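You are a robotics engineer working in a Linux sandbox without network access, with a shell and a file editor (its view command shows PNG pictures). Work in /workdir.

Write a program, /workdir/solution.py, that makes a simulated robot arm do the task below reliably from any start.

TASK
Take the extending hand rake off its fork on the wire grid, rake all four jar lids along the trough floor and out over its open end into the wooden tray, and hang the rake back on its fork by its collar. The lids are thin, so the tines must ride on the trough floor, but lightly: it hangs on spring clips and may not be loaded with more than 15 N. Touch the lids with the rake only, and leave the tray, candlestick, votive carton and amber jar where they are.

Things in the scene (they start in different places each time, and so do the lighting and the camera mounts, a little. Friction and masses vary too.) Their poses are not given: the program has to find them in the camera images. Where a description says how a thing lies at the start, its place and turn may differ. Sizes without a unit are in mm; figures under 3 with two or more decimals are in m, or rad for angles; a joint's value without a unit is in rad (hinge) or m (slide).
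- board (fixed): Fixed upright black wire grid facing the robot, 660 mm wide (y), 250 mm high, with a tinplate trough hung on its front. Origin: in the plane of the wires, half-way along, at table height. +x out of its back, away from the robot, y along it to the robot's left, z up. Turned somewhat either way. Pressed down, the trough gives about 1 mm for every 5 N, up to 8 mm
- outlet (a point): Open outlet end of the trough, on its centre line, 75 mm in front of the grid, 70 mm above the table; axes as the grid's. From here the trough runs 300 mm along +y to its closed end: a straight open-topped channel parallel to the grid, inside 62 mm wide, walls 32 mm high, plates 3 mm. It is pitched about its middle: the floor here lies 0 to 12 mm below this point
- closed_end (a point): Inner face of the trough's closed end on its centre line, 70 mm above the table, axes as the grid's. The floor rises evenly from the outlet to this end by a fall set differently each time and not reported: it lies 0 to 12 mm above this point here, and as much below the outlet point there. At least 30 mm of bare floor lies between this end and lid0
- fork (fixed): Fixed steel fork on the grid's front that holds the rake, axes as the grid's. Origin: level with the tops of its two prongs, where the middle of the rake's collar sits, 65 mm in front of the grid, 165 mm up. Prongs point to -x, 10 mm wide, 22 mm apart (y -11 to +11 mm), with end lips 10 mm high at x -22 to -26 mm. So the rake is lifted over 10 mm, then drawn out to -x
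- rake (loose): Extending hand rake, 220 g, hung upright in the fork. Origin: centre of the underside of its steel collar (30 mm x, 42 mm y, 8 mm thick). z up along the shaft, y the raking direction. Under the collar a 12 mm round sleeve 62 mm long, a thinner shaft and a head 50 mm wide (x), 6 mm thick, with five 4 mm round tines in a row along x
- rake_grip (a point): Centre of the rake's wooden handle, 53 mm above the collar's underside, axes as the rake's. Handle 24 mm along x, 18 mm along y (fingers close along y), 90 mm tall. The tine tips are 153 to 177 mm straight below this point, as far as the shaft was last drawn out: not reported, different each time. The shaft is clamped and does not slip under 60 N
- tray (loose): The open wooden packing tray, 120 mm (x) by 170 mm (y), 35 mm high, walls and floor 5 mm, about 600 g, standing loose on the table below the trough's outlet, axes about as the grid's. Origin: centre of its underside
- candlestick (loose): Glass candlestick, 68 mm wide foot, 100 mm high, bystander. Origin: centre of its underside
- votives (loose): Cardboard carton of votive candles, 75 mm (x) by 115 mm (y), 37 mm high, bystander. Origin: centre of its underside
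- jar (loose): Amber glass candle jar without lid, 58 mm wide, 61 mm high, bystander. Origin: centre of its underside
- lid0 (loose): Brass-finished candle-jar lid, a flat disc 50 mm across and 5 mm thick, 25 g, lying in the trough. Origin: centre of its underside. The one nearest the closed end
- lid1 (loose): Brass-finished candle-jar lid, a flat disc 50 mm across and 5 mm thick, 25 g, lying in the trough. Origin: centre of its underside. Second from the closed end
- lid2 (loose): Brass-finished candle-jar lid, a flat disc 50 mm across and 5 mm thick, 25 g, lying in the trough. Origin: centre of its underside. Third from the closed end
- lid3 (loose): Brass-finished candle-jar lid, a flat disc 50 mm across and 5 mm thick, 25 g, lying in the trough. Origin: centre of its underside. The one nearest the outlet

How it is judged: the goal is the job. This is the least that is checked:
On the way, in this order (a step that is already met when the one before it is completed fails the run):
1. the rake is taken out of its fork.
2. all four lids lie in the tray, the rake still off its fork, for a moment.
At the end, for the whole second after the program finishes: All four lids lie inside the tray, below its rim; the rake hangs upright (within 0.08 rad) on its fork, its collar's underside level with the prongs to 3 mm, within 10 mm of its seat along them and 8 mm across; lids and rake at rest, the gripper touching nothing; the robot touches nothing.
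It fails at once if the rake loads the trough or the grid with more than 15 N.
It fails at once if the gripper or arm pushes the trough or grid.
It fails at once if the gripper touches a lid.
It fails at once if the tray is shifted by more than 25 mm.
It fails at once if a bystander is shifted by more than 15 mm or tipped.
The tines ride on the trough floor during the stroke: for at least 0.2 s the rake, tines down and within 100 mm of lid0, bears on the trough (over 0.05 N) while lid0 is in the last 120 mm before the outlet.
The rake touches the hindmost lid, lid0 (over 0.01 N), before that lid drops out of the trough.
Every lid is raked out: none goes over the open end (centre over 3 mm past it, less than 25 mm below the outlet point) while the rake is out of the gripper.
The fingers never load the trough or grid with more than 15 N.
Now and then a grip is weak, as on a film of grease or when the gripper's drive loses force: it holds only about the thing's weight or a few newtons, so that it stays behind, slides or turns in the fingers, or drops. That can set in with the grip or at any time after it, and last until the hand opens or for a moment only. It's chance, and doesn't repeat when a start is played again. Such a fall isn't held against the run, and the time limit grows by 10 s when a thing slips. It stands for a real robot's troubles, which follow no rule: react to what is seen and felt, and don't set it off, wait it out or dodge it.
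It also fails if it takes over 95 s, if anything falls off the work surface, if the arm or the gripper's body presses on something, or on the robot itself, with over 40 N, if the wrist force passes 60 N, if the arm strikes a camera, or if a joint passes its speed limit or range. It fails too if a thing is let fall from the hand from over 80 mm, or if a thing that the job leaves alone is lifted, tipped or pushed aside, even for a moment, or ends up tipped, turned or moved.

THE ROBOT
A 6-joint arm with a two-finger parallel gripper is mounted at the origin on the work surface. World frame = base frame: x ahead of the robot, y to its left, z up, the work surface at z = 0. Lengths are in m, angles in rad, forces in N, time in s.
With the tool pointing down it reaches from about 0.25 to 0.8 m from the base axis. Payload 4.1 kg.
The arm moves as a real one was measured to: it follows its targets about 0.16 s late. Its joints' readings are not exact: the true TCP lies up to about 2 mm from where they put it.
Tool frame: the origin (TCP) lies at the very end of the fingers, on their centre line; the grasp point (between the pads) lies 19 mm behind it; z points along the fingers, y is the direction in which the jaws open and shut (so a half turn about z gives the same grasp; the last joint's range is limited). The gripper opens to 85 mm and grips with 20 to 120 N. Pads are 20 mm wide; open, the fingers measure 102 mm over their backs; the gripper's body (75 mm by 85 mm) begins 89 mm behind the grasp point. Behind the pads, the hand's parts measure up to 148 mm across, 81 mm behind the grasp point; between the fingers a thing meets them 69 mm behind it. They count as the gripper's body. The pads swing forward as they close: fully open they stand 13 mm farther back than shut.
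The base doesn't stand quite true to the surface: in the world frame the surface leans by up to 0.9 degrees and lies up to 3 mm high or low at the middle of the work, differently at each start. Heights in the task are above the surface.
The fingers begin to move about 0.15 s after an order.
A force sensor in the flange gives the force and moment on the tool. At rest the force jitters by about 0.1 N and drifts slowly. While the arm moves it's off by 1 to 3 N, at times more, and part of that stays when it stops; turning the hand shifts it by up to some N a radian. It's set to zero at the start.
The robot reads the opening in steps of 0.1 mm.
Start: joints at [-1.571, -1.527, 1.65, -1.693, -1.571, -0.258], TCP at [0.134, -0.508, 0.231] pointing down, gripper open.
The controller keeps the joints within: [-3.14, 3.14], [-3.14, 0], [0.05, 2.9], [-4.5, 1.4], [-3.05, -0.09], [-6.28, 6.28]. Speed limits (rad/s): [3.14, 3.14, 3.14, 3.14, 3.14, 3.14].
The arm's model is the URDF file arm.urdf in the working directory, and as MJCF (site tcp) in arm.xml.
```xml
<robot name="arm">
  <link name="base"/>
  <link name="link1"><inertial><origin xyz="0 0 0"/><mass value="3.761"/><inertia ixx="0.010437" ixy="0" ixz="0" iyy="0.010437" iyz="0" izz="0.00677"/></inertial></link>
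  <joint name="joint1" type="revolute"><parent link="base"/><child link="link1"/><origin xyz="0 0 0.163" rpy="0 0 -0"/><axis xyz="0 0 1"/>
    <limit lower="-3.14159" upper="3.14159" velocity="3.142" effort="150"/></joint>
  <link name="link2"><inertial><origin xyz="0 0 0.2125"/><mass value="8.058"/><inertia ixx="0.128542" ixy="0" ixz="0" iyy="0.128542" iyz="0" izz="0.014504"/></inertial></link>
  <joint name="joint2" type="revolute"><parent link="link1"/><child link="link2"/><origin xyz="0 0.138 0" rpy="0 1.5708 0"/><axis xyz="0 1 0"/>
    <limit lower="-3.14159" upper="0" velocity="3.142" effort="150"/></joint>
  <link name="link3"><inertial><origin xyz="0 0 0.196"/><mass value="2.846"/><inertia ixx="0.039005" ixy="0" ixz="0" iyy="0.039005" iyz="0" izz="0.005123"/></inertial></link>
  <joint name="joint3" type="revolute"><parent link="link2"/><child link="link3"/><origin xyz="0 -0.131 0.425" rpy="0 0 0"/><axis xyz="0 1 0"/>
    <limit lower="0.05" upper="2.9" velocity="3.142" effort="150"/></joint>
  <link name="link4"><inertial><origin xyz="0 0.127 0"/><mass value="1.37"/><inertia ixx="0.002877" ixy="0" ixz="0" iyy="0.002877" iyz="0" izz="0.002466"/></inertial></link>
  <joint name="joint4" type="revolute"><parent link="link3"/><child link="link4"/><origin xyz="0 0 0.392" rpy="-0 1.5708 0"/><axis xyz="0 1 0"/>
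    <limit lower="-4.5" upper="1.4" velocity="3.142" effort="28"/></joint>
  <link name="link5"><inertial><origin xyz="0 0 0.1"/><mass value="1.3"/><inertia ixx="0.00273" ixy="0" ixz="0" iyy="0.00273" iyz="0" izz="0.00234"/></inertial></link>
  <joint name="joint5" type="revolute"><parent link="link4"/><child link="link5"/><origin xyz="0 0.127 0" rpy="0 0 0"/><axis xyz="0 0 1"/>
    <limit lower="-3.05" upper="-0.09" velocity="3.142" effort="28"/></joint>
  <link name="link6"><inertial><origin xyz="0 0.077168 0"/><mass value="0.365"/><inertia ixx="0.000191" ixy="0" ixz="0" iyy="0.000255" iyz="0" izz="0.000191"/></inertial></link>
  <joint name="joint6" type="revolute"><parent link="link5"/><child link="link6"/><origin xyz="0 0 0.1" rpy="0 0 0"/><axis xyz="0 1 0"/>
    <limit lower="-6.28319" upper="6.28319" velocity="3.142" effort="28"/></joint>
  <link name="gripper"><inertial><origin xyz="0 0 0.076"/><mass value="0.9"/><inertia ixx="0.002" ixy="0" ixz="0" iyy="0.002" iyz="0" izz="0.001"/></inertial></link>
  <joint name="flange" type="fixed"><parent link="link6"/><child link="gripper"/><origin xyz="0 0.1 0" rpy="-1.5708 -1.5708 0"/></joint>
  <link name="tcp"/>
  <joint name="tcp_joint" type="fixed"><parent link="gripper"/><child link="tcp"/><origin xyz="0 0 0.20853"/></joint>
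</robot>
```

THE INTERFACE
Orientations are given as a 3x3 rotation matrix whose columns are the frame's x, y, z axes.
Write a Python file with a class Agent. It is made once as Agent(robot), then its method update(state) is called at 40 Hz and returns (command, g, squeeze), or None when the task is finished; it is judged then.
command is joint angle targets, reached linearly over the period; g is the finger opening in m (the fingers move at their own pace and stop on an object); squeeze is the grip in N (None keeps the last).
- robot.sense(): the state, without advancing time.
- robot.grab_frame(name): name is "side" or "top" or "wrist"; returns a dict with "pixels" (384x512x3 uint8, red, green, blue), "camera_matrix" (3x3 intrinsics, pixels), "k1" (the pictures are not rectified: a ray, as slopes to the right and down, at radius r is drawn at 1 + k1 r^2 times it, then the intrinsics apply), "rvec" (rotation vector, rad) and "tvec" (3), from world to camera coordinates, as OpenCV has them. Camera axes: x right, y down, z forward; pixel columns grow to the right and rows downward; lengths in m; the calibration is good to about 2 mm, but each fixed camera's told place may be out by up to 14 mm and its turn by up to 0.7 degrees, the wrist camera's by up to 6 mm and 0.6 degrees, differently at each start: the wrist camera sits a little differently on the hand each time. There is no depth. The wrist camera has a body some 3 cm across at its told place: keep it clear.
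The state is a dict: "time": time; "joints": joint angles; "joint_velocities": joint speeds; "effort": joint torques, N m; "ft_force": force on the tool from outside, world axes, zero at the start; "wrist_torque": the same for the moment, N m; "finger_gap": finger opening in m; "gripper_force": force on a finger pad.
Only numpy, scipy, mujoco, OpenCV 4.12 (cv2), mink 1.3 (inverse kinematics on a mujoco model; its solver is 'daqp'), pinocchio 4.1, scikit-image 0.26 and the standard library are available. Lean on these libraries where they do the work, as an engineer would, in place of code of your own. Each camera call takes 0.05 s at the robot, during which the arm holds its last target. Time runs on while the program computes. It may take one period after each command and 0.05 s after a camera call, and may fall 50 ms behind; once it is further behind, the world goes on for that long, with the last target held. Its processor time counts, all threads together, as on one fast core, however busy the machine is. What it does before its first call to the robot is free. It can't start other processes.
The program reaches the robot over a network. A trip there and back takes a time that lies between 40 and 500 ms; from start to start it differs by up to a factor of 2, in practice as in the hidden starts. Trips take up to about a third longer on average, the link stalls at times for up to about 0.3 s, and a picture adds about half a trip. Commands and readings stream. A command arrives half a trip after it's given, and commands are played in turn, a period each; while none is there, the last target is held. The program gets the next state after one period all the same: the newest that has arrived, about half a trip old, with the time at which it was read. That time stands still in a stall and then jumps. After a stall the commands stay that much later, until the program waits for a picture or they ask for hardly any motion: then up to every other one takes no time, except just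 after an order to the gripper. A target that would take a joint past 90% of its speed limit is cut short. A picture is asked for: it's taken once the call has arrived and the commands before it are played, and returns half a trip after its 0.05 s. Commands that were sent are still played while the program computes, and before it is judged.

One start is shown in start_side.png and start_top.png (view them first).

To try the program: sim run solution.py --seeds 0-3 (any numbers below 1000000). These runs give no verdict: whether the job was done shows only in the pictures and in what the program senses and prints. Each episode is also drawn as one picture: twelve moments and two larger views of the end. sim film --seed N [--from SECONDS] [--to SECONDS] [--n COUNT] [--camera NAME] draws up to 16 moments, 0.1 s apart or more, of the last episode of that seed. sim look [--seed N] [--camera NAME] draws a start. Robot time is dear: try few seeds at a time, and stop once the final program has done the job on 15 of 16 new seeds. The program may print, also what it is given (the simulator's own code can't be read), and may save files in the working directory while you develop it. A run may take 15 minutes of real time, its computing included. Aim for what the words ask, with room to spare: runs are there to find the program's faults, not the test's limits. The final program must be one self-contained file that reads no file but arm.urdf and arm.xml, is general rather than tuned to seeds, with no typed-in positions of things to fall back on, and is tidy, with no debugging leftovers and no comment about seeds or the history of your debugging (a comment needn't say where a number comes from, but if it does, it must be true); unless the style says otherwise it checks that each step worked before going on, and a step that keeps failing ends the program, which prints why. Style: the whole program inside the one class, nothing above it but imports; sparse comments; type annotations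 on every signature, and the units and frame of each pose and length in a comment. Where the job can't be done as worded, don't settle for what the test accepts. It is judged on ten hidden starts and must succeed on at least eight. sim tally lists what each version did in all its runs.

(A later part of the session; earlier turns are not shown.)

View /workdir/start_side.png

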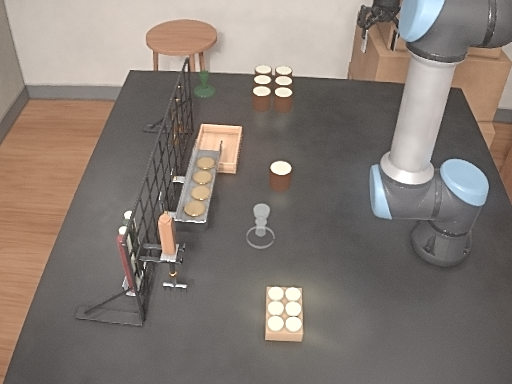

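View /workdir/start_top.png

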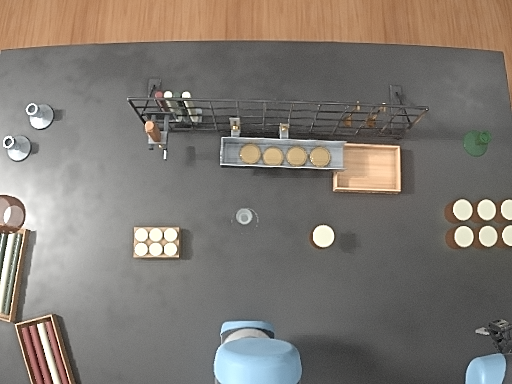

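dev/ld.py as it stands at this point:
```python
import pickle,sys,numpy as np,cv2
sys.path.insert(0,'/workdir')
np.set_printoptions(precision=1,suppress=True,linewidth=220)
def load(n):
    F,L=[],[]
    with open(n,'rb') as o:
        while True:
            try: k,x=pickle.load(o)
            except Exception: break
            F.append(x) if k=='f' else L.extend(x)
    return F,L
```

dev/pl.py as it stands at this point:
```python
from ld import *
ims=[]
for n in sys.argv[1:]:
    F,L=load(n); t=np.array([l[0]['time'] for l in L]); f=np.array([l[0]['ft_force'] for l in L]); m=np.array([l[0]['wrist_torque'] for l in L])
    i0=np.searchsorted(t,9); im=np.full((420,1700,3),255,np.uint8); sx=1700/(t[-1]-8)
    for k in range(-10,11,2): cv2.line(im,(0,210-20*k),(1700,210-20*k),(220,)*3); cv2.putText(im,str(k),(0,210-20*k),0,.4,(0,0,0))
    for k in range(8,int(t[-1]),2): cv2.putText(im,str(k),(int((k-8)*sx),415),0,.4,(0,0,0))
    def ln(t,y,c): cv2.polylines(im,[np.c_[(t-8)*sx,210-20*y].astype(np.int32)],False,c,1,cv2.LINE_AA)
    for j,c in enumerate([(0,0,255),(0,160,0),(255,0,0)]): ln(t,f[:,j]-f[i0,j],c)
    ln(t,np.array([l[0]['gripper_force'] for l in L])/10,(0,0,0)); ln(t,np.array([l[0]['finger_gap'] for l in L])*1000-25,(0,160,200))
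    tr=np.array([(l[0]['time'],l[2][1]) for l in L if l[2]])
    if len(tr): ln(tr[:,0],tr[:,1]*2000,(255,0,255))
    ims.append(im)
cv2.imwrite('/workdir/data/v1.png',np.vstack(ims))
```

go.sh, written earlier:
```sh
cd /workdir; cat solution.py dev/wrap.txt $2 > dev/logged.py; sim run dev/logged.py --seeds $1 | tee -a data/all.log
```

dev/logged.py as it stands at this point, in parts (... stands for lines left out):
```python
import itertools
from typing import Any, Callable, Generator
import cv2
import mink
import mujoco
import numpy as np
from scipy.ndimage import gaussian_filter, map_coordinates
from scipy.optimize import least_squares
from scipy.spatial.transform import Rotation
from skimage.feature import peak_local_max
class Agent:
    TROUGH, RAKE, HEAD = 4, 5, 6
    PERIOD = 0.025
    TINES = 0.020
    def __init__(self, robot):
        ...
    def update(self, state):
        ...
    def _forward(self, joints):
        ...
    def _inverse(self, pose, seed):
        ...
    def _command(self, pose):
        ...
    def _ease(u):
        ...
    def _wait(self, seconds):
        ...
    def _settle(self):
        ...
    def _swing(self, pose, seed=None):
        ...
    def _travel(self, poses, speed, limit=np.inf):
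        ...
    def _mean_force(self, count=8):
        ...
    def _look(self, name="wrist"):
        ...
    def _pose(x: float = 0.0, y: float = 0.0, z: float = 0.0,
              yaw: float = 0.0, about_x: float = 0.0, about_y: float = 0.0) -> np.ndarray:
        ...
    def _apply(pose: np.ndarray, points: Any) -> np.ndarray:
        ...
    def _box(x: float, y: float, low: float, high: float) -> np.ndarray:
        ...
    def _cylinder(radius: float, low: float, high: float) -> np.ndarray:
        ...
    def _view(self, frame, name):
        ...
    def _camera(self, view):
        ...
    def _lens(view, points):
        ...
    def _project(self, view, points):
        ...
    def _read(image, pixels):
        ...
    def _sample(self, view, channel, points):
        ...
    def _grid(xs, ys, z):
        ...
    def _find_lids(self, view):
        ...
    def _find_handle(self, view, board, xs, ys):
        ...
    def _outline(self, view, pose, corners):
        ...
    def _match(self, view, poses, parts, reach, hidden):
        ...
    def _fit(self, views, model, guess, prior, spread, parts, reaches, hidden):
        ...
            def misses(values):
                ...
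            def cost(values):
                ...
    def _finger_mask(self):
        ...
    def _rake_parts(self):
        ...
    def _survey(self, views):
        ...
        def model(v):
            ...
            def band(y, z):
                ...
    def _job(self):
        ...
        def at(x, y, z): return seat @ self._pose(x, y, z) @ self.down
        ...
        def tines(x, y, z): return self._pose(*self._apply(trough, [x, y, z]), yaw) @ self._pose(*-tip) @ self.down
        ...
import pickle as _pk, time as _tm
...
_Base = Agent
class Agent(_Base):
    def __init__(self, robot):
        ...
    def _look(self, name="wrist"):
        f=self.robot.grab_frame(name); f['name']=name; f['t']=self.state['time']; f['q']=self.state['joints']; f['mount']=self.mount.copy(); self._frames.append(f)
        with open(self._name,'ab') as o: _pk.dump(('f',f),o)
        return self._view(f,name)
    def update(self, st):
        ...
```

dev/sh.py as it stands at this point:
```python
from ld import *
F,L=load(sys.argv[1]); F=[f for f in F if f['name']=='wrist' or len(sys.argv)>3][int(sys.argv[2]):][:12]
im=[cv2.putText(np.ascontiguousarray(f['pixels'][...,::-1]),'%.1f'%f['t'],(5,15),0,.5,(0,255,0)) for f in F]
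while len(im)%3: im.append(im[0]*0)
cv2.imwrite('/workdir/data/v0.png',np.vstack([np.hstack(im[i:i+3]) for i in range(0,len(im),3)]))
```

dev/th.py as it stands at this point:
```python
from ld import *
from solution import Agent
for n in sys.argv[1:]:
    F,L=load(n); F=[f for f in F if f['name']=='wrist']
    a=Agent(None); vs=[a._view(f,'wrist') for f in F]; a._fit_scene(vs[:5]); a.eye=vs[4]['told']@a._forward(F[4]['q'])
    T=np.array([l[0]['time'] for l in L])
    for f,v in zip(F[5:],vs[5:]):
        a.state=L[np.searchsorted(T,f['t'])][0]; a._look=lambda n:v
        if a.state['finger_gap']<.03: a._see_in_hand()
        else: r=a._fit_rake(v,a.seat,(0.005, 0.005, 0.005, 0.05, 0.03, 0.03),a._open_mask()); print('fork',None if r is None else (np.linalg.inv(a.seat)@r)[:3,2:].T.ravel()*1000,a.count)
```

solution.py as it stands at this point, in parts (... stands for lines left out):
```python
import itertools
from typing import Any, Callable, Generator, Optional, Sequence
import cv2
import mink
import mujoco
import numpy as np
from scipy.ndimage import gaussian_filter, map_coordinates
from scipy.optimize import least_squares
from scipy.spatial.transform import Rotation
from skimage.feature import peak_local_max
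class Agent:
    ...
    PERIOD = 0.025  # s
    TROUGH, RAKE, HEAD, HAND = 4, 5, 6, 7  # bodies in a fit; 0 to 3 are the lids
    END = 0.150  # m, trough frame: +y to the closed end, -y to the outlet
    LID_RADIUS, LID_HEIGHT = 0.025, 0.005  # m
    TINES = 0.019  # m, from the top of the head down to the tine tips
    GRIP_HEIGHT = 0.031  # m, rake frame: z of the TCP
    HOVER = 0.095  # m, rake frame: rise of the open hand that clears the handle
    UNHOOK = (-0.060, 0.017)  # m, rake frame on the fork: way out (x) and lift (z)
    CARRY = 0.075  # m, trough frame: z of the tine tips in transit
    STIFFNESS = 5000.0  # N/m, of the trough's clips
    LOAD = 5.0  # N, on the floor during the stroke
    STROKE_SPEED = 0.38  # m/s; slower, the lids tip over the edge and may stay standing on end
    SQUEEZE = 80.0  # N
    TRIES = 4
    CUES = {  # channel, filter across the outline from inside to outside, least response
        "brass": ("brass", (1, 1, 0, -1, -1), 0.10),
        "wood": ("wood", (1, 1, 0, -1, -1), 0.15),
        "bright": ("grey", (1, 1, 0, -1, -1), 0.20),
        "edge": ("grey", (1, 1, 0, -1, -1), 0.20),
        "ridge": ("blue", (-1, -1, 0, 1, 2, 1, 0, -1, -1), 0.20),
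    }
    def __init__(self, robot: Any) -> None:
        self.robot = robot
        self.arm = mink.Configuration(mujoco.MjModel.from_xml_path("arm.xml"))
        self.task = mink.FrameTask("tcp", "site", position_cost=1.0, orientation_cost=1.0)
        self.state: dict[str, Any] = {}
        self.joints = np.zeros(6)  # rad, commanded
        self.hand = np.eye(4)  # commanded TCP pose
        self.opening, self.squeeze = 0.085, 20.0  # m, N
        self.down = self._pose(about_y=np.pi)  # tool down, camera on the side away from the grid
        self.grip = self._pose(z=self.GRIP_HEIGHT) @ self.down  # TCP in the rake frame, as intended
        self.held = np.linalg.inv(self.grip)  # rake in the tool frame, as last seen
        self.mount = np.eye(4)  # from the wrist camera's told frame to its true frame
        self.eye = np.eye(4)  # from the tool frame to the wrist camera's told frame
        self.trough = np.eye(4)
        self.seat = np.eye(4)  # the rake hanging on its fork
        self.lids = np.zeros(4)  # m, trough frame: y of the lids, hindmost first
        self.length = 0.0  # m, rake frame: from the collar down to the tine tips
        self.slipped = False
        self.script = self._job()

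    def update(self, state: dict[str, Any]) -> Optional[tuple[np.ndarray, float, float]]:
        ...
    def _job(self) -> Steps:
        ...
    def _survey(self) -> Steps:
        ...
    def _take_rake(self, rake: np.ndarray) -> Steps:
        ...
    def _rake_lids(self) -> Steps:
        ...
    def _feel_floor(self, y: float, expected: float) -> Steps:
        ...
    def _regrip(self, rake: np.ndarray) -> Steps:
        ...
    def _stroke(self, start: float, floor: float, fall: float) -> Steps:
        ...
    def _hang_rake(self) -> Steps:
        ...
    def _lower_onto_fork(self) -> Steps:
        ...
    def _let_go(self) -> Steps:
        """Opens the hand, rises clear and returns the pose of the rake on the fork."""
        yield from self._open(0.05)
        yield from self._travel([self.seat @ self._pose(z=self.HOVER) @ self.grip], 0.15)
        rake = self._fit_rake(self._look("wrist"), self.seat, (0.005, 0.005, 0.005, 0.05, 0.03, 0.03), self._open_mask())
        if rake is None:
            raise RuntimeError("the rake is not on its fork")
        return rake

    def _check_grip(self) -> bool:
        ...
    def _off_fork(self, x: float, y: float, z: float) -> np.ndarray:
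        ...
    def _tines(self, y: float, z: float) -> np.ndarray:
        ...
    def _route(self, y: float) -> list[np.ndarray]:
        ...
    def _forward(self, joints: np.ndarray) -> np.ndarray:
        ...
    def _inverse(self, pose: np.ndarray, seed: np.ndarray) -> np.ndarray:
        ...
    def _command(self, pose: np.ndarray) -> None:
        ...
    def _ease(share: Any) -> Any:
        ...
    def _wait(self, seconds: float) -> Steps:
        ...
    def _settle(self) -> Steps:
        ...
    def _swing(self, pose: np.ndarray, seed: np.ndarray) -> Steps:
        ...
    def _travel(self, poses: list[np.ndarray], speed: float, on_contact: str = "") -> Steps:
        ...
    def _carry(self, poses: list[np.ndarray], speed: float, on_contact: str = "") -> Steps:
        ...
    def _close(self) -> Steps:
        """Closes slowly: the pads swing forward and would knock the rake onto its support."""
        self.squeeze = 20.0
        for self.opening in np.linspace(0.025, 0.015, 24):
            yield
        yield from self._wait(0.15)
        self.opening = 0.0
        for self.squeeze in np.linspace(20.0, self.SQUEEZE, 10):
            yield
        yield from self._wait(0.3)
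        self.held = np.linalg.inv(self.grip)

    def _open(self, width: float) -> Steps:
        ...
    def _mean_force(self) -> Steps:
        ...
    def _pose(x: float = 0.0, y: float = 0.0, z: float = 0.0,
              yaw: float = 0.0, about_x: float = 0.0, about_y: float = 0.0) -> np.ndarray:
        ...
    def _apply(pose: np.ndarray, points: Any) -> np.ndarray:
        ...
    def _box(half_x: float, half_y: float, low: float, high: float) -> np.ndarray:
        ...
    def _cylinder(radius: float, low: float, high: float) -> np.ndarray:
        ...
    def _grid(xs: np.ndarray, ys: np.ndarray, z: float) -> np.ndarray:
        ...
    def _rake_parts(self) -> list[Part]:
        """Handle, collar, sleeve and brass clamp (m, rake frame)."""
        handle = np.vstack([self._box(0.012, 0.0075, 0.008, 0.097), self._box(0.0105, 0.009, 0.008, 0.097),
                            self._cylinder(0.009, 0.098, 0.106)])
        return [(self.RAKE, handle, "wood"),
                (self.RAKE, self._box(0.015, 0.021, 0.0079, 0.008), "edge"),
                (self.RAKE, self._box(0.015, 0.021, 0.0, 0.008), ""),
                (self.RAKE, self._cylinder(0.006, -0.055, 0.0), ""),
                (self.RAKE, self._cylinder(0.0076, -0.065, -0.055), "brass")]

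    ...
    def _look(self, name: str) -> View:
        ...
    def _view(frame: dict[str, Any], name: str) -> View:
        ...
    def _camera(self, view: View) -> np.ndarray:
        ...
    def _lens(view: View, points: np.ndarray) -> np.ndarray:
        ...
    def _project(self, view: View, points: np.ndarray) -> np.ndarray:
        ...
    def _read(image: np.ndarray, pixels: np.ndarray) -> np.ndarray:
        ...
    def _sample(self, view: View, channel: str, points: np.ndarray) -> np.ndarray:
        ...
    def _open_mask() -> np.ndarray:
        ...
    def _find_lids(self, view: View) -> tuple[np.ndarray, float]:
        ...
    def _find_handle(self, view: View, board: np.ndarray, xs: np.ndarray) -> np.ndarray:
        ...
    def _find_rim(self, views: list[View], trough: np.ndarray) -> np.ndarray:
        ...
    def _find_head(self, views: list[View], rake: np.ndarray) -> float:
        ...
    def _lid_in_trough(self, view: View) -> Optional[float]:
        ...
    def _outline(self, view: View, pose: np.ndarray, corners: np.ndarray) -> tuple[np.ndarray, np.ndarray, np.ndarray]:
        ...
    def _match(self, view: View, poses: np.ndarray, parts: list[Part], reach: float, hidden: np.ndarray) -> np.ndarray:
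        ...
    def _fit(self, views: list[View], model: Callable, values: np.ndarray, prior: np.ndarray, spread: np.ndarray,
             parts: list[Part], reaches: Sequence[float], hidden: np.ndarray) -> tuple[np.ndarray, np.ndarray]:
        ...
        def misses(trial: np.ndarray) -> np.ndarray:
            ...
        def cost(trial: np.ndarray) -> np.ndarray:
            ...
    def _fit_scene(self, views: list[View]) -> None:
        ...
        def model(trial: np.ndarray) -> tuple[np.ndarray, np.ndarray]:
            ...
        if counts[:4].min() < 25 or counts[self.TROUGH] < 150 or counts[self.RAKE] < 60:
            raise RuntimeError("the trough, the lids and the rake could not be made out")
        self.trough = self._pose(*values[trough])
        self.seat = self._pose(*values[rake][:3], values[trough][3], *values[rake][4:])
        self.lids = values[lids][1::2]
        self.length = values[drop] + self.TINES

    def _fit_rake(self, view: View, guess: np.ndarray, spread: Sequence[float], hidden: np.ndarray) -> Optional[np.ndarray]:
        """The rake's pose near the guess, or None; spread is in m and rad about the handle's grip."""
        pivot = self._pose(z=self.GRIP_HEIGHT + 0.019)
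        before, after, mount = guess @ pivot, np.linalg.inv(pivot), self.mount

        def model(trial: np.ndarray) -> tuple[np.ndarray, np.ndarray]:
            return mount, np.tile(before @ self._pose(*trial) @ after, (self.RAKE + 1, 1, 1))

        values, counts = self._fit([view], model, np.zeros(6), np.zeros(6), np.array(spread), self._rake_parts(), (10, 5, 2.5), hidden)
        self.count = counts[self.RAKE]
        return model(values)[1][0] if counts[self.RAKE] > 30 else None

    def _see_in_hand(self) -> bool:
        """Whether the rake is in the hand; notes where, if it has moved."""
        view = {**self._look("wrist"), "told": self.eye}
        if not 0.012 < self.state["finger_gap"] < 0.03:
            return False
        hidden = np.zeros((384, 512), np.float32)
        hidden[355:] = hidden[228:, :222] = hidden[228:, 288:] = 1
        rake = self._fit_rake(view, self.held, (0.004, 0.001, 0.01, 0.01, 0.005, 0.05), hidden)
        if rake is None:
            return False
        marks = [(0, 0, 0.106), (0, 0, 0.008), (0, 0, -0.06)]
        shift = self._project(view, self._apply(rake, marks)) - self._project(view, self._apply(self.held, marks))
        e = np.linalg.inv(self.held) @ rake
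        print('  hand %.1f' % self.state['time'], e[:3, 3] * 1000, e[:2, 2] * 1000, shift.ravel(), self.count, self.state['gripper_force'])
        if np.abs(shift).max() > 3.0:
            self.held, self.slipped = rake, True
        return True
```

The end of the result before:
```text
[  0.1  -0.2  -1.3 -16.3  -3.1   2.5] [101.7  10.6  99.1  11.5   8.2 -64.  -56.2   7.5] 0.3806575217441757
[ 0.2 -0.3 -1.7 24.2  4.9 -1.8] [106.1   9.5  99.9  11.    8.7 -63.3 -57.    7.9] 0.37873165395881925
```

```bash
cd /workdir; python3 - <<'E'
s=open('solution.py').read()
s=s.replace("self._cylinder(0.009, 0.098, 0.106)","self._cylinder(0.0094, 0.098, 0.103)").replace("self._cylinder(0.0076, -0.065, -0.055)","self._cylinder(0.0076, -0.066, -0.057)").replace("(0, 0, 0.106)","(0, 0, 0.103)")
s=s.replace("(0.004, 0.001, 0.01, 0.01, 0.005, 0.05)","(0.001, 0.001, 0.01, 0.01, 0.005, 0.05)").replace(".max() > 3.0",".max() > 8.0")
open('solution.py','w').write(s)
E
python3 dev/th.py data/run_214048877.pk data/run_214048886.pk; sed -i 's/self._frames.append(f)/pass/' dev/wrap.txt; bash dev/go.sh 0,2,3
```

```text
scene [   2.9    4.7   -1.3  -27.2    0.2   -5.5  542.9   56.3   72.3 -121.4   67.5   -4.6   -2.8   84.3   -4.5   26.2    0.2  -36.1    4.   -93.6  587.4  324.9  168.  -146.6    5.1    1.8   99.7 1052.  1040. ] [153 111 113  89 522 171  65]
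fork [  -2.     5.6 1000.    -0.1    0.    -0.5] 89
  hand 12.3 [-0.4 -0.8  0.9] [-5.6 -2.1] [-2.9 -0.6 -1.4 -0.1 -0.9  0.3] 79 78.67118239402771
  hand 13.4 [-0.7 -0.9  2. ] [-13.7   0.3] [-2.4 -1.4 -1.4  0.  -1.   0.9] 79 78.23538780212402
  hand 16.9 [-0.4 -0.6  1.2] [-9.5 -2.9] [-2.5 -1.2 -1.  -0.1 -0.5  0.6] 73 78.20383429527283
  hand 18.5 [-0.1 -0.6  0.8] [-8.2 -3.1] [-2.5 -0.8 -1.   0.2 -0.5  0.7] 76 78.20413112640381
  hand 31.7 [ 0.2 -0.7 -0.5] [ 0.8 -4.1] [-2.9 -0.3 -1.1 -0.1 -0.5 -0.1] 67 79.62880253791809
  hand 33.1 [ 0.  -0.7  0.4] [-5.1 -2.9] [-2.7 -0.5 -1.2  0.2 -0.7  0.5] 72 79.11169767379761
  hand 37.4 [-1.  -0.7  2.2] [-1.  -0.6] [-2.1  1.  -1.1 -0.3 -0.8 -0.4] 79 79.10972356796265
fork [  8.3  11.4 999.9  -0.4  -1.1  -1.1] 50
scene [  -3.6    3.1    1.1  -23.5    0.3   -0.4  629.1  -70.    69.8  102.3   22.2    5.1   -4.3   83.2   -3.4   25.1    3.4  -32.7   -3.4  -96.9  614.8  181.2  164.5  125.8   -7.    14.    88.2 1048.6 1034.3] [124  99 103  83 477 137  68]
fork [ 10.7  -7.6 999.9   1.4  -0.4  -4.1] 90
  hand 12.2 [ 0.3 -0.7 -1.7] [10.2  2.8] [-0.8  0.2 -1.  -0.5 -1.  -1. ] 74 78.0190429023196
  hand 13.3 [ 0.1 -0.4 -1.9] [11.5 -0.3] [-0.8  0.1 -0.6 -0.7 -0.5 -1.2] 73 77.69517424500577
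  hand 16.6 [-0.8 -0.9  2.1] [ 1.9 -0.2] [-2.8  2.1 -1.6  0.1 -1.2 -0.3] 71 77.7046979384454
  hand 18.1 [-0.2 -0.8 -0.2] [-1.4 -0.5] [-2.1 -1.  -1.2 -0.4 -0.9 -0.2] 67 77.70644707219162
  hand 31.3 [-1.  -0.5  2. ] [ 4.1 -4.9] [-2.9  2.  -1.  -0.2 -0.3 -0.7] 70 80.25241613388062
  hand 32.6 [-0.1 -0.6 -1.4] [ 4.2 -4.4] [-2.4 -1.4 -0.9 -0.8 -0.3 -0.8] 68 79.63478565216064
  hand 36.8 [ 0.  -0.4 -2. ] [19.6  0.9] [-0.4  1.5 -0.5 -0.8 -0.5 -1.9] 71 79.64012145996094
fork [ 12.5  -3.9 999.9   0.8  -1.1  -6.4] 60
seed 0: ran (41.69 s, 0.52 s of it while the program computed)
  peaks (forces smoothed over 0.04 s; joint_speed as a share of its limit): {'wrist_N': 4.75, 'joint_speed': 0.61}
  printed:
    data/run_214718553.pk
    scene [   2.9    4.7   -1.3  -27.2    0.2   -5.5  542.9   56.3   72.3 -121.4   67.5   -4.6   -2.8   84.3   -4.5   26.2    0.2  -36.1    4.   -93.6  587.4  324.9  168.  -146.6    5.1    1.8   99.7 1052.  1040. ] [153 111 113  89 522 171  65]
      hand 12.4 [-0.4 -1.1 -0.2] [-1.8 -0.9] [-3.2 -1.4 -1.7 -0.6 -1.3 -0.3] 75 77.90177464485168
      hand 13.8 [-0.5 -1.1  0.1] [-5.5 -0.3] [-2.9 -2.1 -1.7 -0.6 -1.3 -0.1] 77 77.98436880111694
      hand 17.2 [ 0.3 -0.8 -1.1] [-2.5 -3.9] [-3.1 -1.5 -1.2 -0.1 -0.6  0.2] 85 78.03165435791016
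      hand 18.9 [ 0.2 -1.  -0.7] [-4.6 -1.6] [-3.1 -1.5 -1.6 -0.1 -1.1  0.4] 87 78.0326521396637
    touch 21.6667 -0.3750000000000101 3.7919586648921237
      hand 21.7 [ 0.3 -1.1 -0.5] [-5.7 -0.4] [-3.1 -1.5 -1.8  0.1 -1.3  0.6] 82 78.32828521728516
      hand 23.8 [ 0.2 -0.9 -1. ] [-2.9 -1.9] [-2.9 -1.9 -1.4 -0.3 -1.   0.1] 91 78.06720614433289
      hand 23.8 [ 0.1 -0.9 -0.8] [-4.8 -1.2] [-2.7 -2.1 -1.4 -0.3 -1.   0.2] 83 78.06720614433289
      hand 25.1 [-0.  -0.8 -0.3] [-5.1 -0.7] [-2.3 -1.7 -1.2 -0.2 -0.9  0.2] 76 78.06721687316895
    touch 27.6833 1.3583917329784014 3.362317142807151
      hand 27.7 [ 0.3 -0.8 -0.9] [-2.8 -2.5] [-2.9 -1.5 -1.3 -0.1 -0.8  0.2] 76 78.33897113800049
    floor 0.38339173297841467 2.0308551615398316 6.24204203488601
      hand 31.1 [ 0.3 -0.7  0.2] [-15.4  -3.4] [-2.8 -2.4 -1.1  0.5 -0.5  1.6] 73 79.28717136383057
      hand 33.7 [-0.3 -0.8  0.5] [-11.  -2.] [-2.7 -2.3 -1.2 -0.2 -0.8  0.6] 81 79.28672790527344
      hand 35.2 [-0.5 -0.7  1.5] [-8.4  0.1] [-2.  -0.5 -1.2  0.1 -0.9  0.6] 82 79.28756833076477
      hand 37.0 [-0.2 -0.8  0.4] [-11.5  -2.6] [-3.  -2.4 -1.3 -0.1 -0.8  0.7] 81 79.28712129592896
    hung [-0.4 -1.1 -0.5] [7.7 6.2]
    Done: the trough is empty and the rake hangs on its fork.
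seed 2: ran (42.03 s, 0.52 s of it while the program computed)
  peaks (forces smoothed over 0.04 s; joint_speed as a share of its limit): {'wrist_N': 5.25, 'joint_speed': 0.61}
  printed:
    data/run_214718449.pk
    scene [   1.1    4.8    2.1  -15.2    1.2    4.   595.8  -74.2   68.8 -102.8   53.2   -3.1   -1.5   82.4   -0.3   27.9   -2.3  -31.7    1.5  -98.1  628.8  145.2  165.2  -86.     8.5    7.    94.6 1060.8 1042.8] [148 147 120 116 564 190  83]
      hand 12.8 [ 0.1 -1.  -1.5] [-6.4 -1.9] [-3.1 -3.6 -1.6 -0.8 -1.1  0. ] 78 77.88474798202515
      hand 14.2 [ 0.1 -1.  -1.4] [-10.7  -2.6] [-3.2 -4.3 -1.5 -0.7 -0.9  0.4] 80 77.97469854354858
      hand 17.4 [ 0.3 -1.  -1.8] [-8.7 -3.6] [-3.5 -4.1 -1.6 -0.7 -0.9  0.3] 74 78.0129611492157
      hand 19.2 [ 0.3 -1.  -1.2] [-12.3  -3. ] [-3.4 -4.1 -1.6 -0.4 -1.   0.7] 77 78.01265358924866
    touch 21.65 0.9749999999999898 4.157388453181063
      hand 21.6 [-0.  -1.1 -0.8] [-5.5 -2.3] [-3.3 -2.5 -1.6 -0.5 -1.1  0.1] 71 78.58134627342224
      hand 23.8 [ 0.3 -1.  -1.5] [-13.   -2.7] [-3.3 -4.5 -1.6 -0.5 -1.   0.7] 85 78.13788771629333
      hand 23.8 [ 0.4 -1.  -1.8] [-10.5  -3.5] [-3.3 -4.3 -1.5 -0.6 -0.8  0.5] 86 78.13788771629333
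      hand 25.2 [ 0.3 -1.  -1.9] [-8.1 -3.1] [-3.4 -4.1 -1.6 -0.7 -1.   0.3] 82 78.13795566558838
    touch 27.725 2.5564776906361817 4.510254190658465
      hand 27.7 [ 0.1 -1.  -1.7] [-7.6 -2.6] [-3.3 -4.1 -1.6 -0.9 -1.   0.1] 76 78.21966290473938
    floor 1.8064776906362023 3.4585285287678746 6.22900766993439
      hand 31.0 [-0.1 -0.9 -0.9] [-12.9  -4. ] [-3.4 -4.6 -1.4 -0.8 -0.8  0.4] 72 79.66147899627686
      hand 33.6 [ 0.4 -1.  -1.5] [-12.9  -2.1] [-3.1 -4.3 -1.5 -0.4 -1.   0.8] 76 79.65236306190491
      hand 35.2 [-0.1 -1.  -0.6] [-14.9  -2.3] [-3.3 -4.4 -1.6 -0.6 -1.   0.7] 80 79.65203404426575
      hand 37.1 [ 0.2 -0.9 -1.2] [-13.7  -2.8] [-3.1 -4.4 -1.4 -0.5 -0.9  0.8] 80 79.65237021446228
    hung [-0.1 -1.2 -2.6] [ 6.5 10.1]
    Done: the trough is empty and the rake hangs on its fork.
seed 3: ran (40.63 s, 0.53 s of it while the program computed)
  peaks (forces smoothed over 0.04 s; joint_speed as a share of its limit): {'wrist_N': 5.37, 'joint_speed': 0.61}
  printed:
    data/run_214718386.pk
    scene [   1.8    0.1   -0.   -23.3   -1.3   -4.6  524.8   11.4   70.4   14.4    6.8  -10.3    2.    83.2    4.8   23.2    3.9  -34.4    2.6  -98.7  529.9  243.1  164.6   23.     5.4   -6.4   87.6 1040.1 1038.4] [169 140 125 110 564 171  58]
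      hand 12.4 [-0.1 -1.  -0.9] [-11.2   4.1] [-1.6 -4.1 -1.5 -0.7 -1.5  0.4] 63 77.84766554832458
      hand 13.7 [ 0.1 -1.3 -1.1] [-12.    7.2] [-1.4 -4.2 -1.8 -0.5 -2.   0.7] 64 77.9725992679596
      hand 16.9 [ 0.4 -1.6 -1.9] [-8.5 -3.3] [-4.9 -3.8 -2.4 -0.5 -1.6  0.5] 77 78.00856590270996
      hand 18.5 [-0.2 -1.5  0.3] [-6.4 -1.8] [-4.4 -1.4 -2.3 -0.1 -1.6  0.4] 76 78.0084228515625
    touch 21.1 0.22499999999998993 3.953062377318902
      hand 21.1 [ 0.2 -1.4 -1.4] [-9.  -2.7] [-4.2 -3.7 -2.1 -0.6 -1.4  0.4] 68 78.53845596313477
      hand 23.2 [ 0.2 -1.4 -1.4] [-10.4  -2.1] [-4.1 -3.9 -2.1 -0.5 -1.4  0.6] 66 78.18443298339844
      hand 23.2 [ 0.3 -1.1 -1.7] [-9.9  3.9] [-1.9 -4.1 -1.7 -0.5 -1.6  0.6] 69 78.18443298339844
      hand 24.5 [ 0.5 -1.2 -2.6] [-9.   4.1] [-2.  -4.7 -1.8 -0.7 -1.7  0.5] 60 78.1838858127594
    touch 27.0333 1.4656124754637536 4.125238896827487
      hand 27.0 [ 0.3 -1.3 -2. ] [-8.5  2.8] [-2.5 -4.2 -1.9 -0.7 -1.7  0.3] 61 78.25428485870361
    floor 1.0156124754637703 2.2906602548292514 4.794329220228412
      hand 30.3 [ 0.7 -1.2 -1.3] [-17.   -4.2] [-4.2 -4.2 -1.8  0.2 -1.   1.6] 69 79.76292729377747
      hand 32.8 [ 0.5 -1.1 -1.1] [-18.3  -4.7] [-4.2 -4.7 -1.7  0.  -0.9  1.5] 50 79.76268410682678
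      hand 34.1 [ 0.6 -0.9 -1.5] [-11.7  -0.1] [-2.4 -3.6 -1.4 -0.1 -1.   1. ] 55 79.76194739341736
      hand 35.9 [ 0.3 -0.8 -1.1] [-14.2   2.3] [-1.6 -4.4 -1.2 -0.3 -1.1  1. ] 63 79.76207256317139
    hung [-0.1 -1.6 -1.3] [1.4 7.5]
    Done: the trough is empty and the rake hangs on its fork.
seed 0 drawn, picture: /workdir/pics/film_22_0.png
seed 2 drawn, picture: /workdir/pics/film_22_2.png
seed 3 drawn, picture: /workdir/pics/film_22_3.png
3 run
```

```bash
cd /workdir; cat > dev/tr.py <<'E'
from ld import *
from solution import Agent
a=Agent(None); ims=[]; np.set_printoptions(precision=1,linewidth=250)
for n in sys.argv[1:]:
    F,L=load(n); i=[k for k,l in enumerate(L) if l[2]]
    if not i: continue
    t=L[i[-1]][0]['time']; f=[f for f in F if f['t']>t and f['name']=='wrist']
    fz=np.array([l[0]['ft_force'] for l in L[i[0]-4:i[0]+60]]); rest=np.mean([l[0]['ft_force'] for l in L[i[0]+70:i[0]+90]],0); d=fz-rest
    print(n,'fz',d[::3,2],'max|F| %.1f fx %.1f'%(np.linalg.norm(d,axis=1).max(),np.abs(d[:,0]).max()))
    if f: ims.append(cv2.putText(cv2.resize(f[0]['pixels'][100:235,105:265,::-1],None,fx=2.5,fy=2.5,interpolation=cv2.INTER_CUBIC),n[-9:-3],(5,15),0,.5,(0,255,0)))
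while len(ims)%4: ims.append(ims[0]*0)
cv2.imwrite('/workdir/data/v0.png',np.vstack([np.hstack(ims[i:i+4]) for i in range(0,len(ims),4)]))
E
python3 dev/tr.py data/run_214718{553,449,386}.pk;  python3 dev/pl.py data/run_214718{553,449,386}.pk
```

View /workdir/data/v0.png

View /workdir/data/v1.png

```text
data/run_214718553.pk fz [ 3.4  3.5  3.8  3.9  4.2  4.2  3.6  4.5  4.3  3.8  3.5  4.7  4.6  5.1  4.4  5.   1.   0.4 -0.9 -1.7 -2.9 -2.5] max|F| 7.3 fx 2.9
data/run_214718449.pk fz [ 4.4  4.3  4.5  4.4  4.4  4.5  3.9  4.7  4.6  4.4  3.5  4.   5.6  4.9  6.4  6.   5.9  1.1 -0.5 -0.4 -1.1 -0.8] max|F| 8.2 fx 2.7
data/run_214718386.pk fz [ 3.9  4.3  4.2  4.5  4.5  4.5  4.   3.7  3.3  3.9  3.2  3.4  6.   5.   5.   3.9 -1.9 -0.7  0.5 -1.6 -2.1 -2.1] max|F| 8.1 fx 1.8
```

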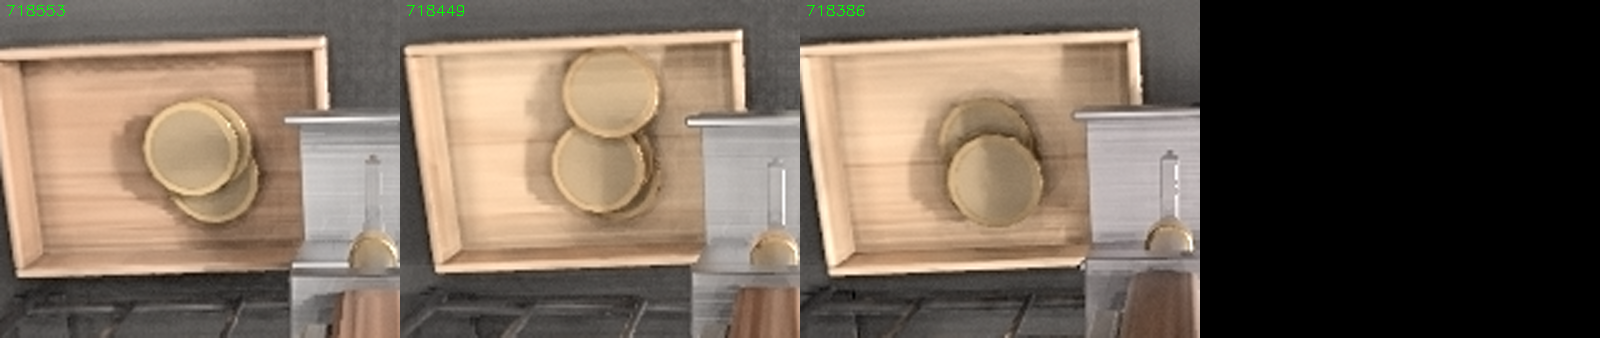

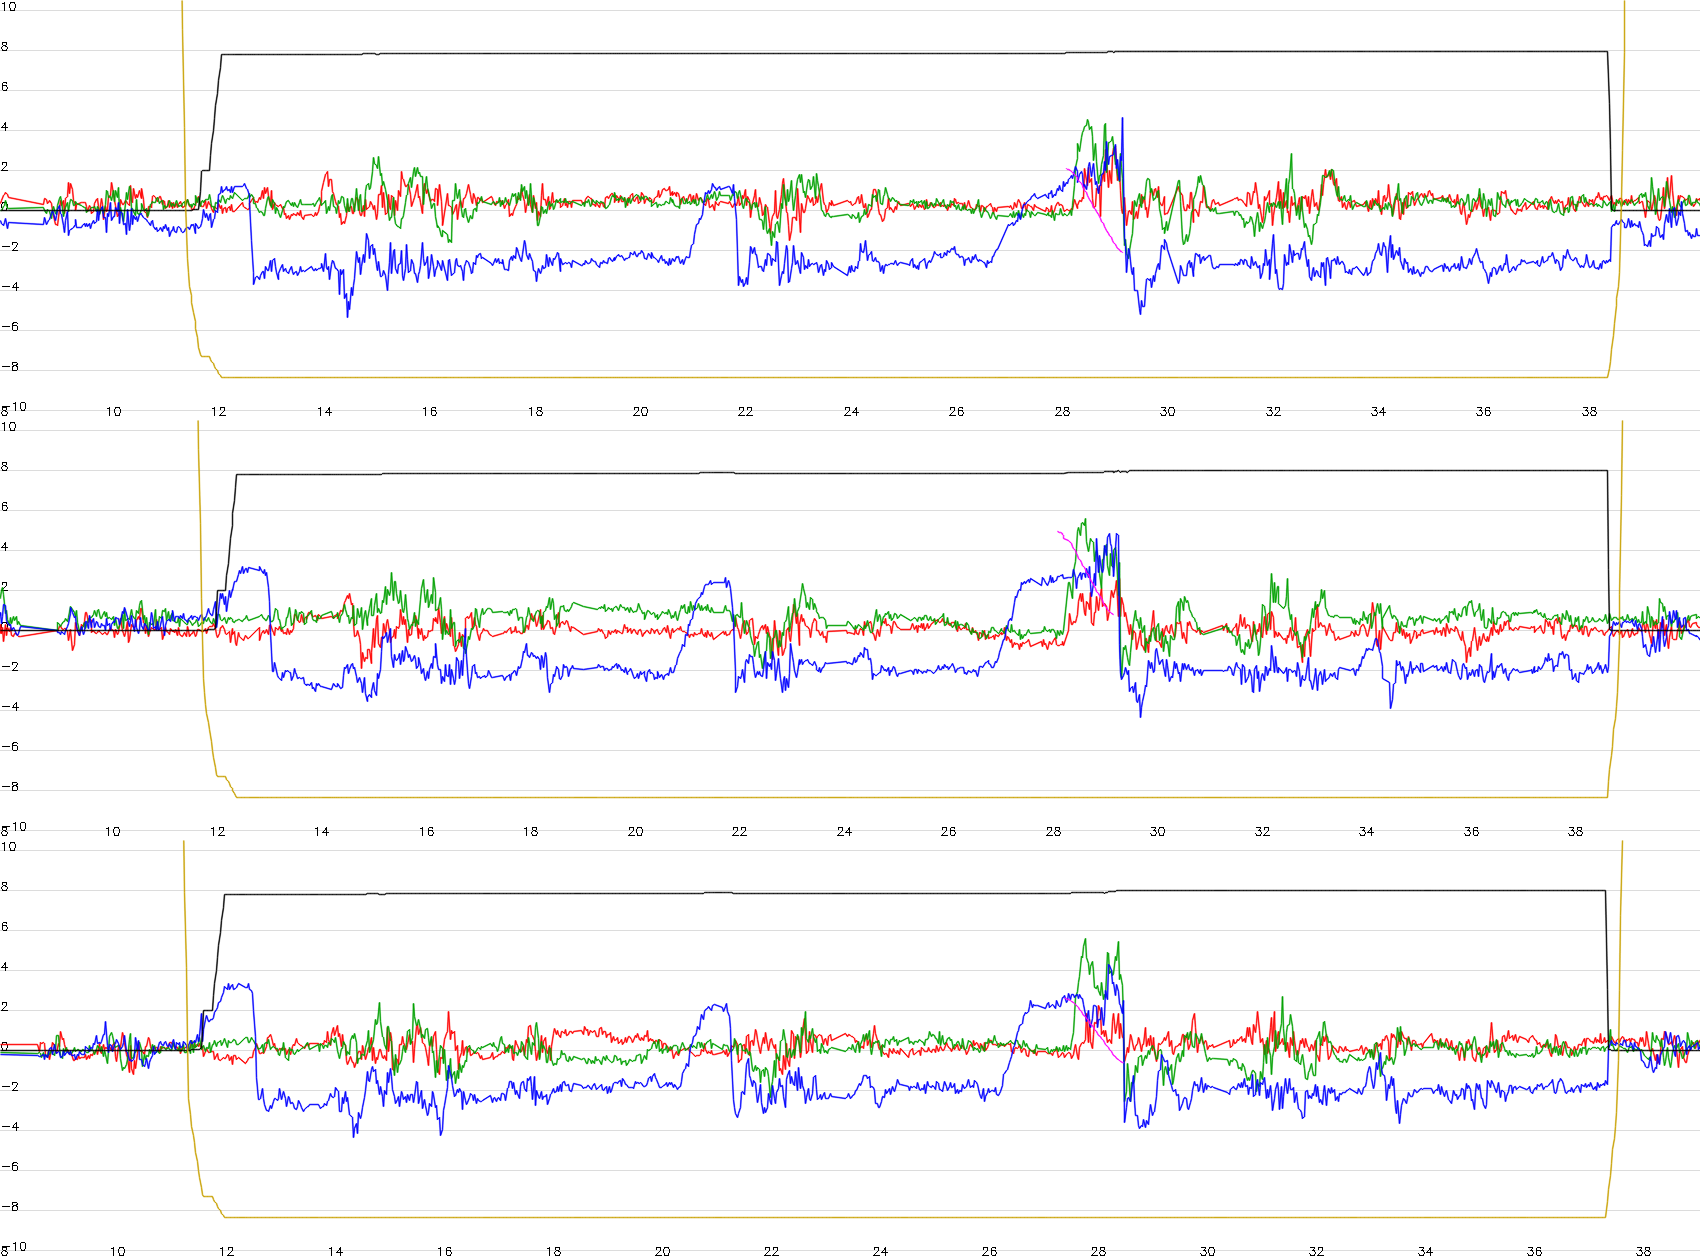

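```bash
cd /workdir; cat > dev/ih.py <<'E'
from ld import *
from solution import Agent
import io,contextlib,time
runs=[]
for n in sys.argv[1:]:
    F,L=load(n); F=[f for f in F if f['name']=='wrist']
    a=Agent(None); vs=[a._view(f,'wrist') for f in F]
    with contextlib.redirect_stdout(io.StringIO()): a._fit_scene(vs[:5])
    a.eye=vs[4]['told']@a._forward(F[4]['q']); T=np.array([l[0]['time'] for l in L])
    runs.append((a,[{**v,'told':a.eye} for f,v in zip(F,vs) if L[np.searchsorted(T,f['t'])][0]['finger_gap']<.02]))
hidden = np.zeros((384, 512), np.float32); hidden[358:] = hidden[228:, :222] = hidden[228:, 288:] = 1
for name,thr,head,sx in [('all',0,0,.001),('v',.5,0,.001),('v.8',.8,0,.001),('v tight',.5,0,.0002),('v head',.5,1,.0002),('all tight',0,0,.0002)]:
    print(name)
    for a,vs in runs:
        def m(*k,a=a):
            r=Agent._match(a,*k); return r[(np.abs(r[:,7])>=thr)|(r[:,3]<.0081)&(np.abs(r[:,2])>.015)|(r[:,3]<0)]
        a._match=m
        a._rake_parts=lambda a=a:Agent._rake_parts(a)+([(5,a._box(.025,.003,-a.length+.0189,-a.length+.019),'edge')] if head else [])
        E=[]
        for v in vs:
            r=a._fit_rake(v,a.held,(sx,.001,.01,.01,.002,.05),hidden)
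            if r is None: E.append([np.nan]*5); continue
            e=np.linalg.inv(a.held)@r; E.append(np.r_[a._apply(e,[0,0,.05])-[0,0,.05],e[0,2],a.count/1000]*1000)
        E=np.array(E); print('  ',np.nanmean(E,0),np.nanmax(np.abs(E-np.nanmedian(E,0)),0),np.isnan(E[:,0]).sum())
E
python3 dev/ih.py data/run_214048877.pk data/run_214048886.pk data/run_214718{553,449,386}.pk
```

```text
all
   [-0.9 -0.8  1.4 -8.  75. ] [ 1.   0.1  1.7  8.4 12. ] 0
   [ 0.1 -0.7 -0.4  7.3 69.3] [ 1.1  0.3  3.5 14.2  9. ] 0
   [-0.4 -0.9  0.  -8.2 80.7] [ 0.8  0.3  1.6 14.8 11. ] 0
   [ -0.6  -1.   -0.9 -13.   76.3] [ 0.9  0.4  1.4  7.5 15. ] 0
   [ -0.3  -1.1  -1.4 -11.7  63.2] [ 0.6  0.6  1.6  9.9 11. ] 0
v
   [ 0.3 -0.4 -0.8  2.4 49. ] [0.9 0.1 1.5 9.6 7. ] 0
   [ 0.3 -0.7 -0.7  8.  47.6] [ 0.9  0.5  2.5 10.6  7. ] 0
   [ 0.2 -0.5 -1.2 -2.3 52.5] [0.5 0.3 1.4 5.4 6. ] 0
   [-0.  -0.8 -1.9 -7.9 54.4] [0.5 0.3 0.9 6.8 8.5] 0
   [ -0.1  -1.   -1.6 -10.   52.6] [0.7 0.5 1.7 5.9 9.5] 0
v.8
   [ 0.1 -0.5 -0.5  1.9 47.9] [1.  0.1 1.4 9.9 6. ] 0
   [ 0.1 -0.6 -0.4  7.6 46.6] [ 0.9  0.5  2.3 11.7  6. ] 0
   [ 0.1 -0.6 -1.  -2.8 51. ] [0.5 0.3 1.7 5.8 6. ] 0
   [-0.1 -0.8 -1.8 -8.2 53.4] [0.4 0.2 0.7 7.1 8. ] 0
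   [ -0.1  -1.1  -1.5 -10.   52.1] [ 0.6  0.4  1.6  5.7 10. ] 0
v tight
   [ 0.  -0.4 -0.3 -0.4 48.4] [ 0.1  0.1  0.8  6.5 10. ] 0
   [ 0.  -0.7 -0.2  6.5 47.3] [0.1 0.4 1.3 9.  4. ] 0
   [ 0.  -0.5 -0.9 -4.4 52.7] [0.  0.3 0.5 7.  6. ] 0
   [-0.  -0.8 -2.  -7.8 54.5] [0.  0.3 0.8 6.7 8.5] 0
   [-0.  -1.  -1.8 -9.5 52.9] [ 0.1  0.4  1.5  7.4 11.5] 0
v head
   [ 0.  -0.3 -0.4  0.5 60.4] [ 0.   0.2  0.5  6.  12. ] 0
   [ 0.  -0.2 -0.3  7.4 54. ] [ 0.1  0.6  1.3 10.  12. ] 0
   [ 0.  -0.5 -0.9 -3.7 63.5] [0.  0.2 0.5 7.6 7. ] 0
   [ 0.  -0.7 -2.  -7.1 65.7] [ 0.   0.2  0.8  6.8 13. ] 0
   [ 0.  -0.9 -1.9 -8.9 63.1] [ 0.1  1.1  1.6  7.8 14. ] 0
all tight
   [-0.1 -0.9 -0.  -1.2 74.9] [ 0.1  0.2  0.9  5.9 12. ] 0
   [-0.  -0.7 -0.   7.  69. ] [0.1 0.3 1.2 8.8 7. ] 0
   [-0.  -0.9 -0.7 -4.9 80.1] [ 0.1  0.5  0.9  9.9 16. ] 0
   [-0.  -1.  -1.8 -9.4 77.1] [ 0.   0.5  0.7  5.9 19. ] 0
   [ -0.   -1.1  -1.8 -10.   62.4] [ 0.   0.7  1.4  8.2 18. ] 0
```

```bash
cd /workdir; python3 - <<'E'
s=open('solution.py').read()
i=s.index("    def _fit_rake(")
s=s[:i]+'''    def _fit_rake(self, view: View, guess: np.ndarray, spread: Sequence[float],
                  reaches: Sequence[float], hidden: np.ndarray) -> Optional[np.ndarray]:
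        """The rake's pose near the guess, or None; spread is in m and rad about the grasp point."""
        before, after, mount = guess @ self.pads, np.linalg.inv(self.pads), self.mount

        def model(trial: np.ndarray) -> tuple[np.ndarray, np.ndarray]:
            return mount, np.tile(before @ self._pose(*trial) @ after, (self.RAKE + 1, 1, 1))

        values, counts = self._fit([view], model, np.zeros(6), np.zeros(6), np.array(spread),
                                   self._rake_parts(), reaches, hidden)
        self.count = counts[self.RAKE]
        return model(values)[1][0] if counts[self.RAKE] > 25 else None

    def _find_in_hand(self, view: View) -> np.ndarray:
        """The slide along the shaft and turn about the pads that explain the view best (tool frame)."""
        intended = np.linalg.inv(self.grip)
        poses = np.array([intended @ self.pads @ self._pose(about_y=turn) @ np.linalg.inv(self.pads)
                          for turn in np.linspace(-0.5, 0.5, 41)])
        poses = (poses[:, None] @ [self._pose(z=z) for z in np.arange(-0.056, 0.021, 0.002)]).reshape(-1, 4, 4)
        score = np.zeros(len(poses))
        for _, corners, cue in self._rake_parts():
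            if cue:
                points, normals, _ = self._outline(view, intended, corners)
                pixels = self._project(view, points @ poses[:, :3, :3].transpose(0, 2, 1) + poses[:, None, :3, 3])
                image = view[self.CUES[cue][0]]
                step = self._read(image, pixels - 2 * normals) - self._read(image, pixels + 2 * normals)
                score += np.clip(np.abs(step) / 3 if cue == "edge" else step, -0.2, 0.2).sum(1)
        return poses[score.argmax()]

    def _see_in_hand(self) -> bool:
        """Whether the rake is in the hand; notes where, if it has moved."""
        view = {**self._look("wrist"), "told": self.eye}
        if not 0.012 < self.state["finger_gap"] < 0.03:
            return False
        hidden = np.zeros((384, 512), np.float32)
        hidden[358:] = hidden[228:, :222] = hidden[228:, 288:] = 1
        rake = self._fit_rake(view, self._find_in_hand(view), (0.0003, 0.001, 0.005, 0.01, 0.002, 0.03), (5, 2.5), hidden)
        if rake is None:
            return False
        if self.seen is None:
            self.seen = rake
        change = np.linalg.inv(self.seen @ self.pads) @ rake @ self.pads
        print('  hand %.1f' % self.state['time'], change[:3, 3] * 1000, change[:1, 2] * 1000, self.count, round(self.state['gripper_force']))
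        if abs(change[2, 3]) > 0.0028 or abs(change[0, 2]) > 0.025:
            self.held, self.seen, self.slipped = rake @ np.linalg.inv(self.seen) @ self.held, rake, True
        return True
'''
s=s.replace("        self.mount = np.eye(4)  #","        self.seen: Optional[np.ndarray] = None  # the same as fitted, with the fit's small bias\n        self.pads = self._pose(z=self.GRIP_HEIGHT + 0.019)  # grasp point in the rake frame\n        self.mount = np.eye(4)  #")
s=s.replace("        yield from self._wait(0.3)\n        self.held = np.linalg.inv(self.grip)","        yield from self._wait(0.3)\n        self.held, self.seen, self.slipped = np.linalg.inv(self.grip), None, False")
s=s.replace("0.03, 0.03), self._open_mask())","0.03, 0.03), (10, 5, 2.5), self._open_mask())")
open('solution.py','w').write(s)
t=open('dev/th.py').read().replace("0.03),a._open","0.03),(10,5,2.5),a._open").replace("a._see_in_hand()","t0=time.process_time(); a._see_in_hand(); dt=time.process_time()-t0").replace("from ld","import time\nfrom ld")+"    print(dt)\n"
open('dev/th.py','w').write(t)
E
python3 dev/th.py data/run_214048886.pk data/run_214718386.pk
```

```text
scene [  -3.6    3.1    1.1  -23.5    0.3   -0.4  629.1  -70.    69.8  102.3   22.2    5.1   -4.3   83.2   -3.4   25.1    3.4  -32.7   -3.4  -96.9  614.8  181.2  164.5  125.8   -7.    14.    88.2 1048.6 1034.3] [124  99 103  83 477 137  68]
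fork [ 10.7  -7.6 999.9   1.4  -0.4  -4.1] 90
  hand 12.2 [ 0. -0. -0.] [0.] 76 78
  hand 13.3 [-0.   0.4  1.2] [6.2] 65 78
  hand 16.6 [-0.2 -0.3  2.1] [3.2] 74 78
  hand 18.1 [-0.1  0.1  0. ] [-5.] 62 78
  hand 31.3 [-0.2  0.1  1.8] [6.1] 68 80
  hand 32.6 [-0.1  0.   0.1] [0.1] 60 80
  hand 36.8 [-0.   0.3  1.5] [11.4] 64 80
fork [ 12.5  -3.9 999.9   0.8  -1.1  -6.4] 60
0.04335553199999964
scene [   1.8    0.1   -0.   -23.3   -1.3   -4.6  524.8   11.4   70.4   14.4    6.8  -10.3    2.    83.2    4.8   23.2    3.9  -34.4    2.6  -98.7  529.9  243.1  164.6   23.     5.4   -6.4   87.6 1040.1 1038.4] [169 140 125 110 564 171  58]
  hand 12.4 [-0.  0.  0.] [0.] 67 78
  hand 13.7 [ 0.  -0.1 -0.1] [0.1] 69 78
  hand 16.9 [ 0.2 -0.6 -0.3] [0.9] 61 78
  hand 18.5 [ 0.1 -0.6  1.2] [4.9] 65 78
  hand 21.1 [ 0.1 -0.6 -0.1] [0.8] 69 79
  hand 23.2 [ 0.1 -0.  -0.2] [-0.7] 69 78
  hand 23.2 [ 0.2 -0.2 -0.3] [0.8] 70 78
  hand 24.5 [ 0.1 -0.3 -0.5] [-0.6] 62 78
  hand 27.0 [ 0.1 -0.5 -0.4] [0.6] 63 78
  hand 30.3 [ 0.1 -0.1  0.2] [-7.2] 61 80
  hand 30.3 [ 0.1 -0.2  0.3] [-8.2] 62 80
  hand 32.8 [ 0.2 -0.  -0.1] [-5.9] 50 80
  hand 34.1 [ 0.2 -0.1  0. ] [-3.8] 60 80
  hand 35.9 [ 0.  0. -0.] [-3.4] 68 80
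fork [   1.4    7.5 1000.    -0.1   -1.6   -1.3] 50
0.04627435500000043
```

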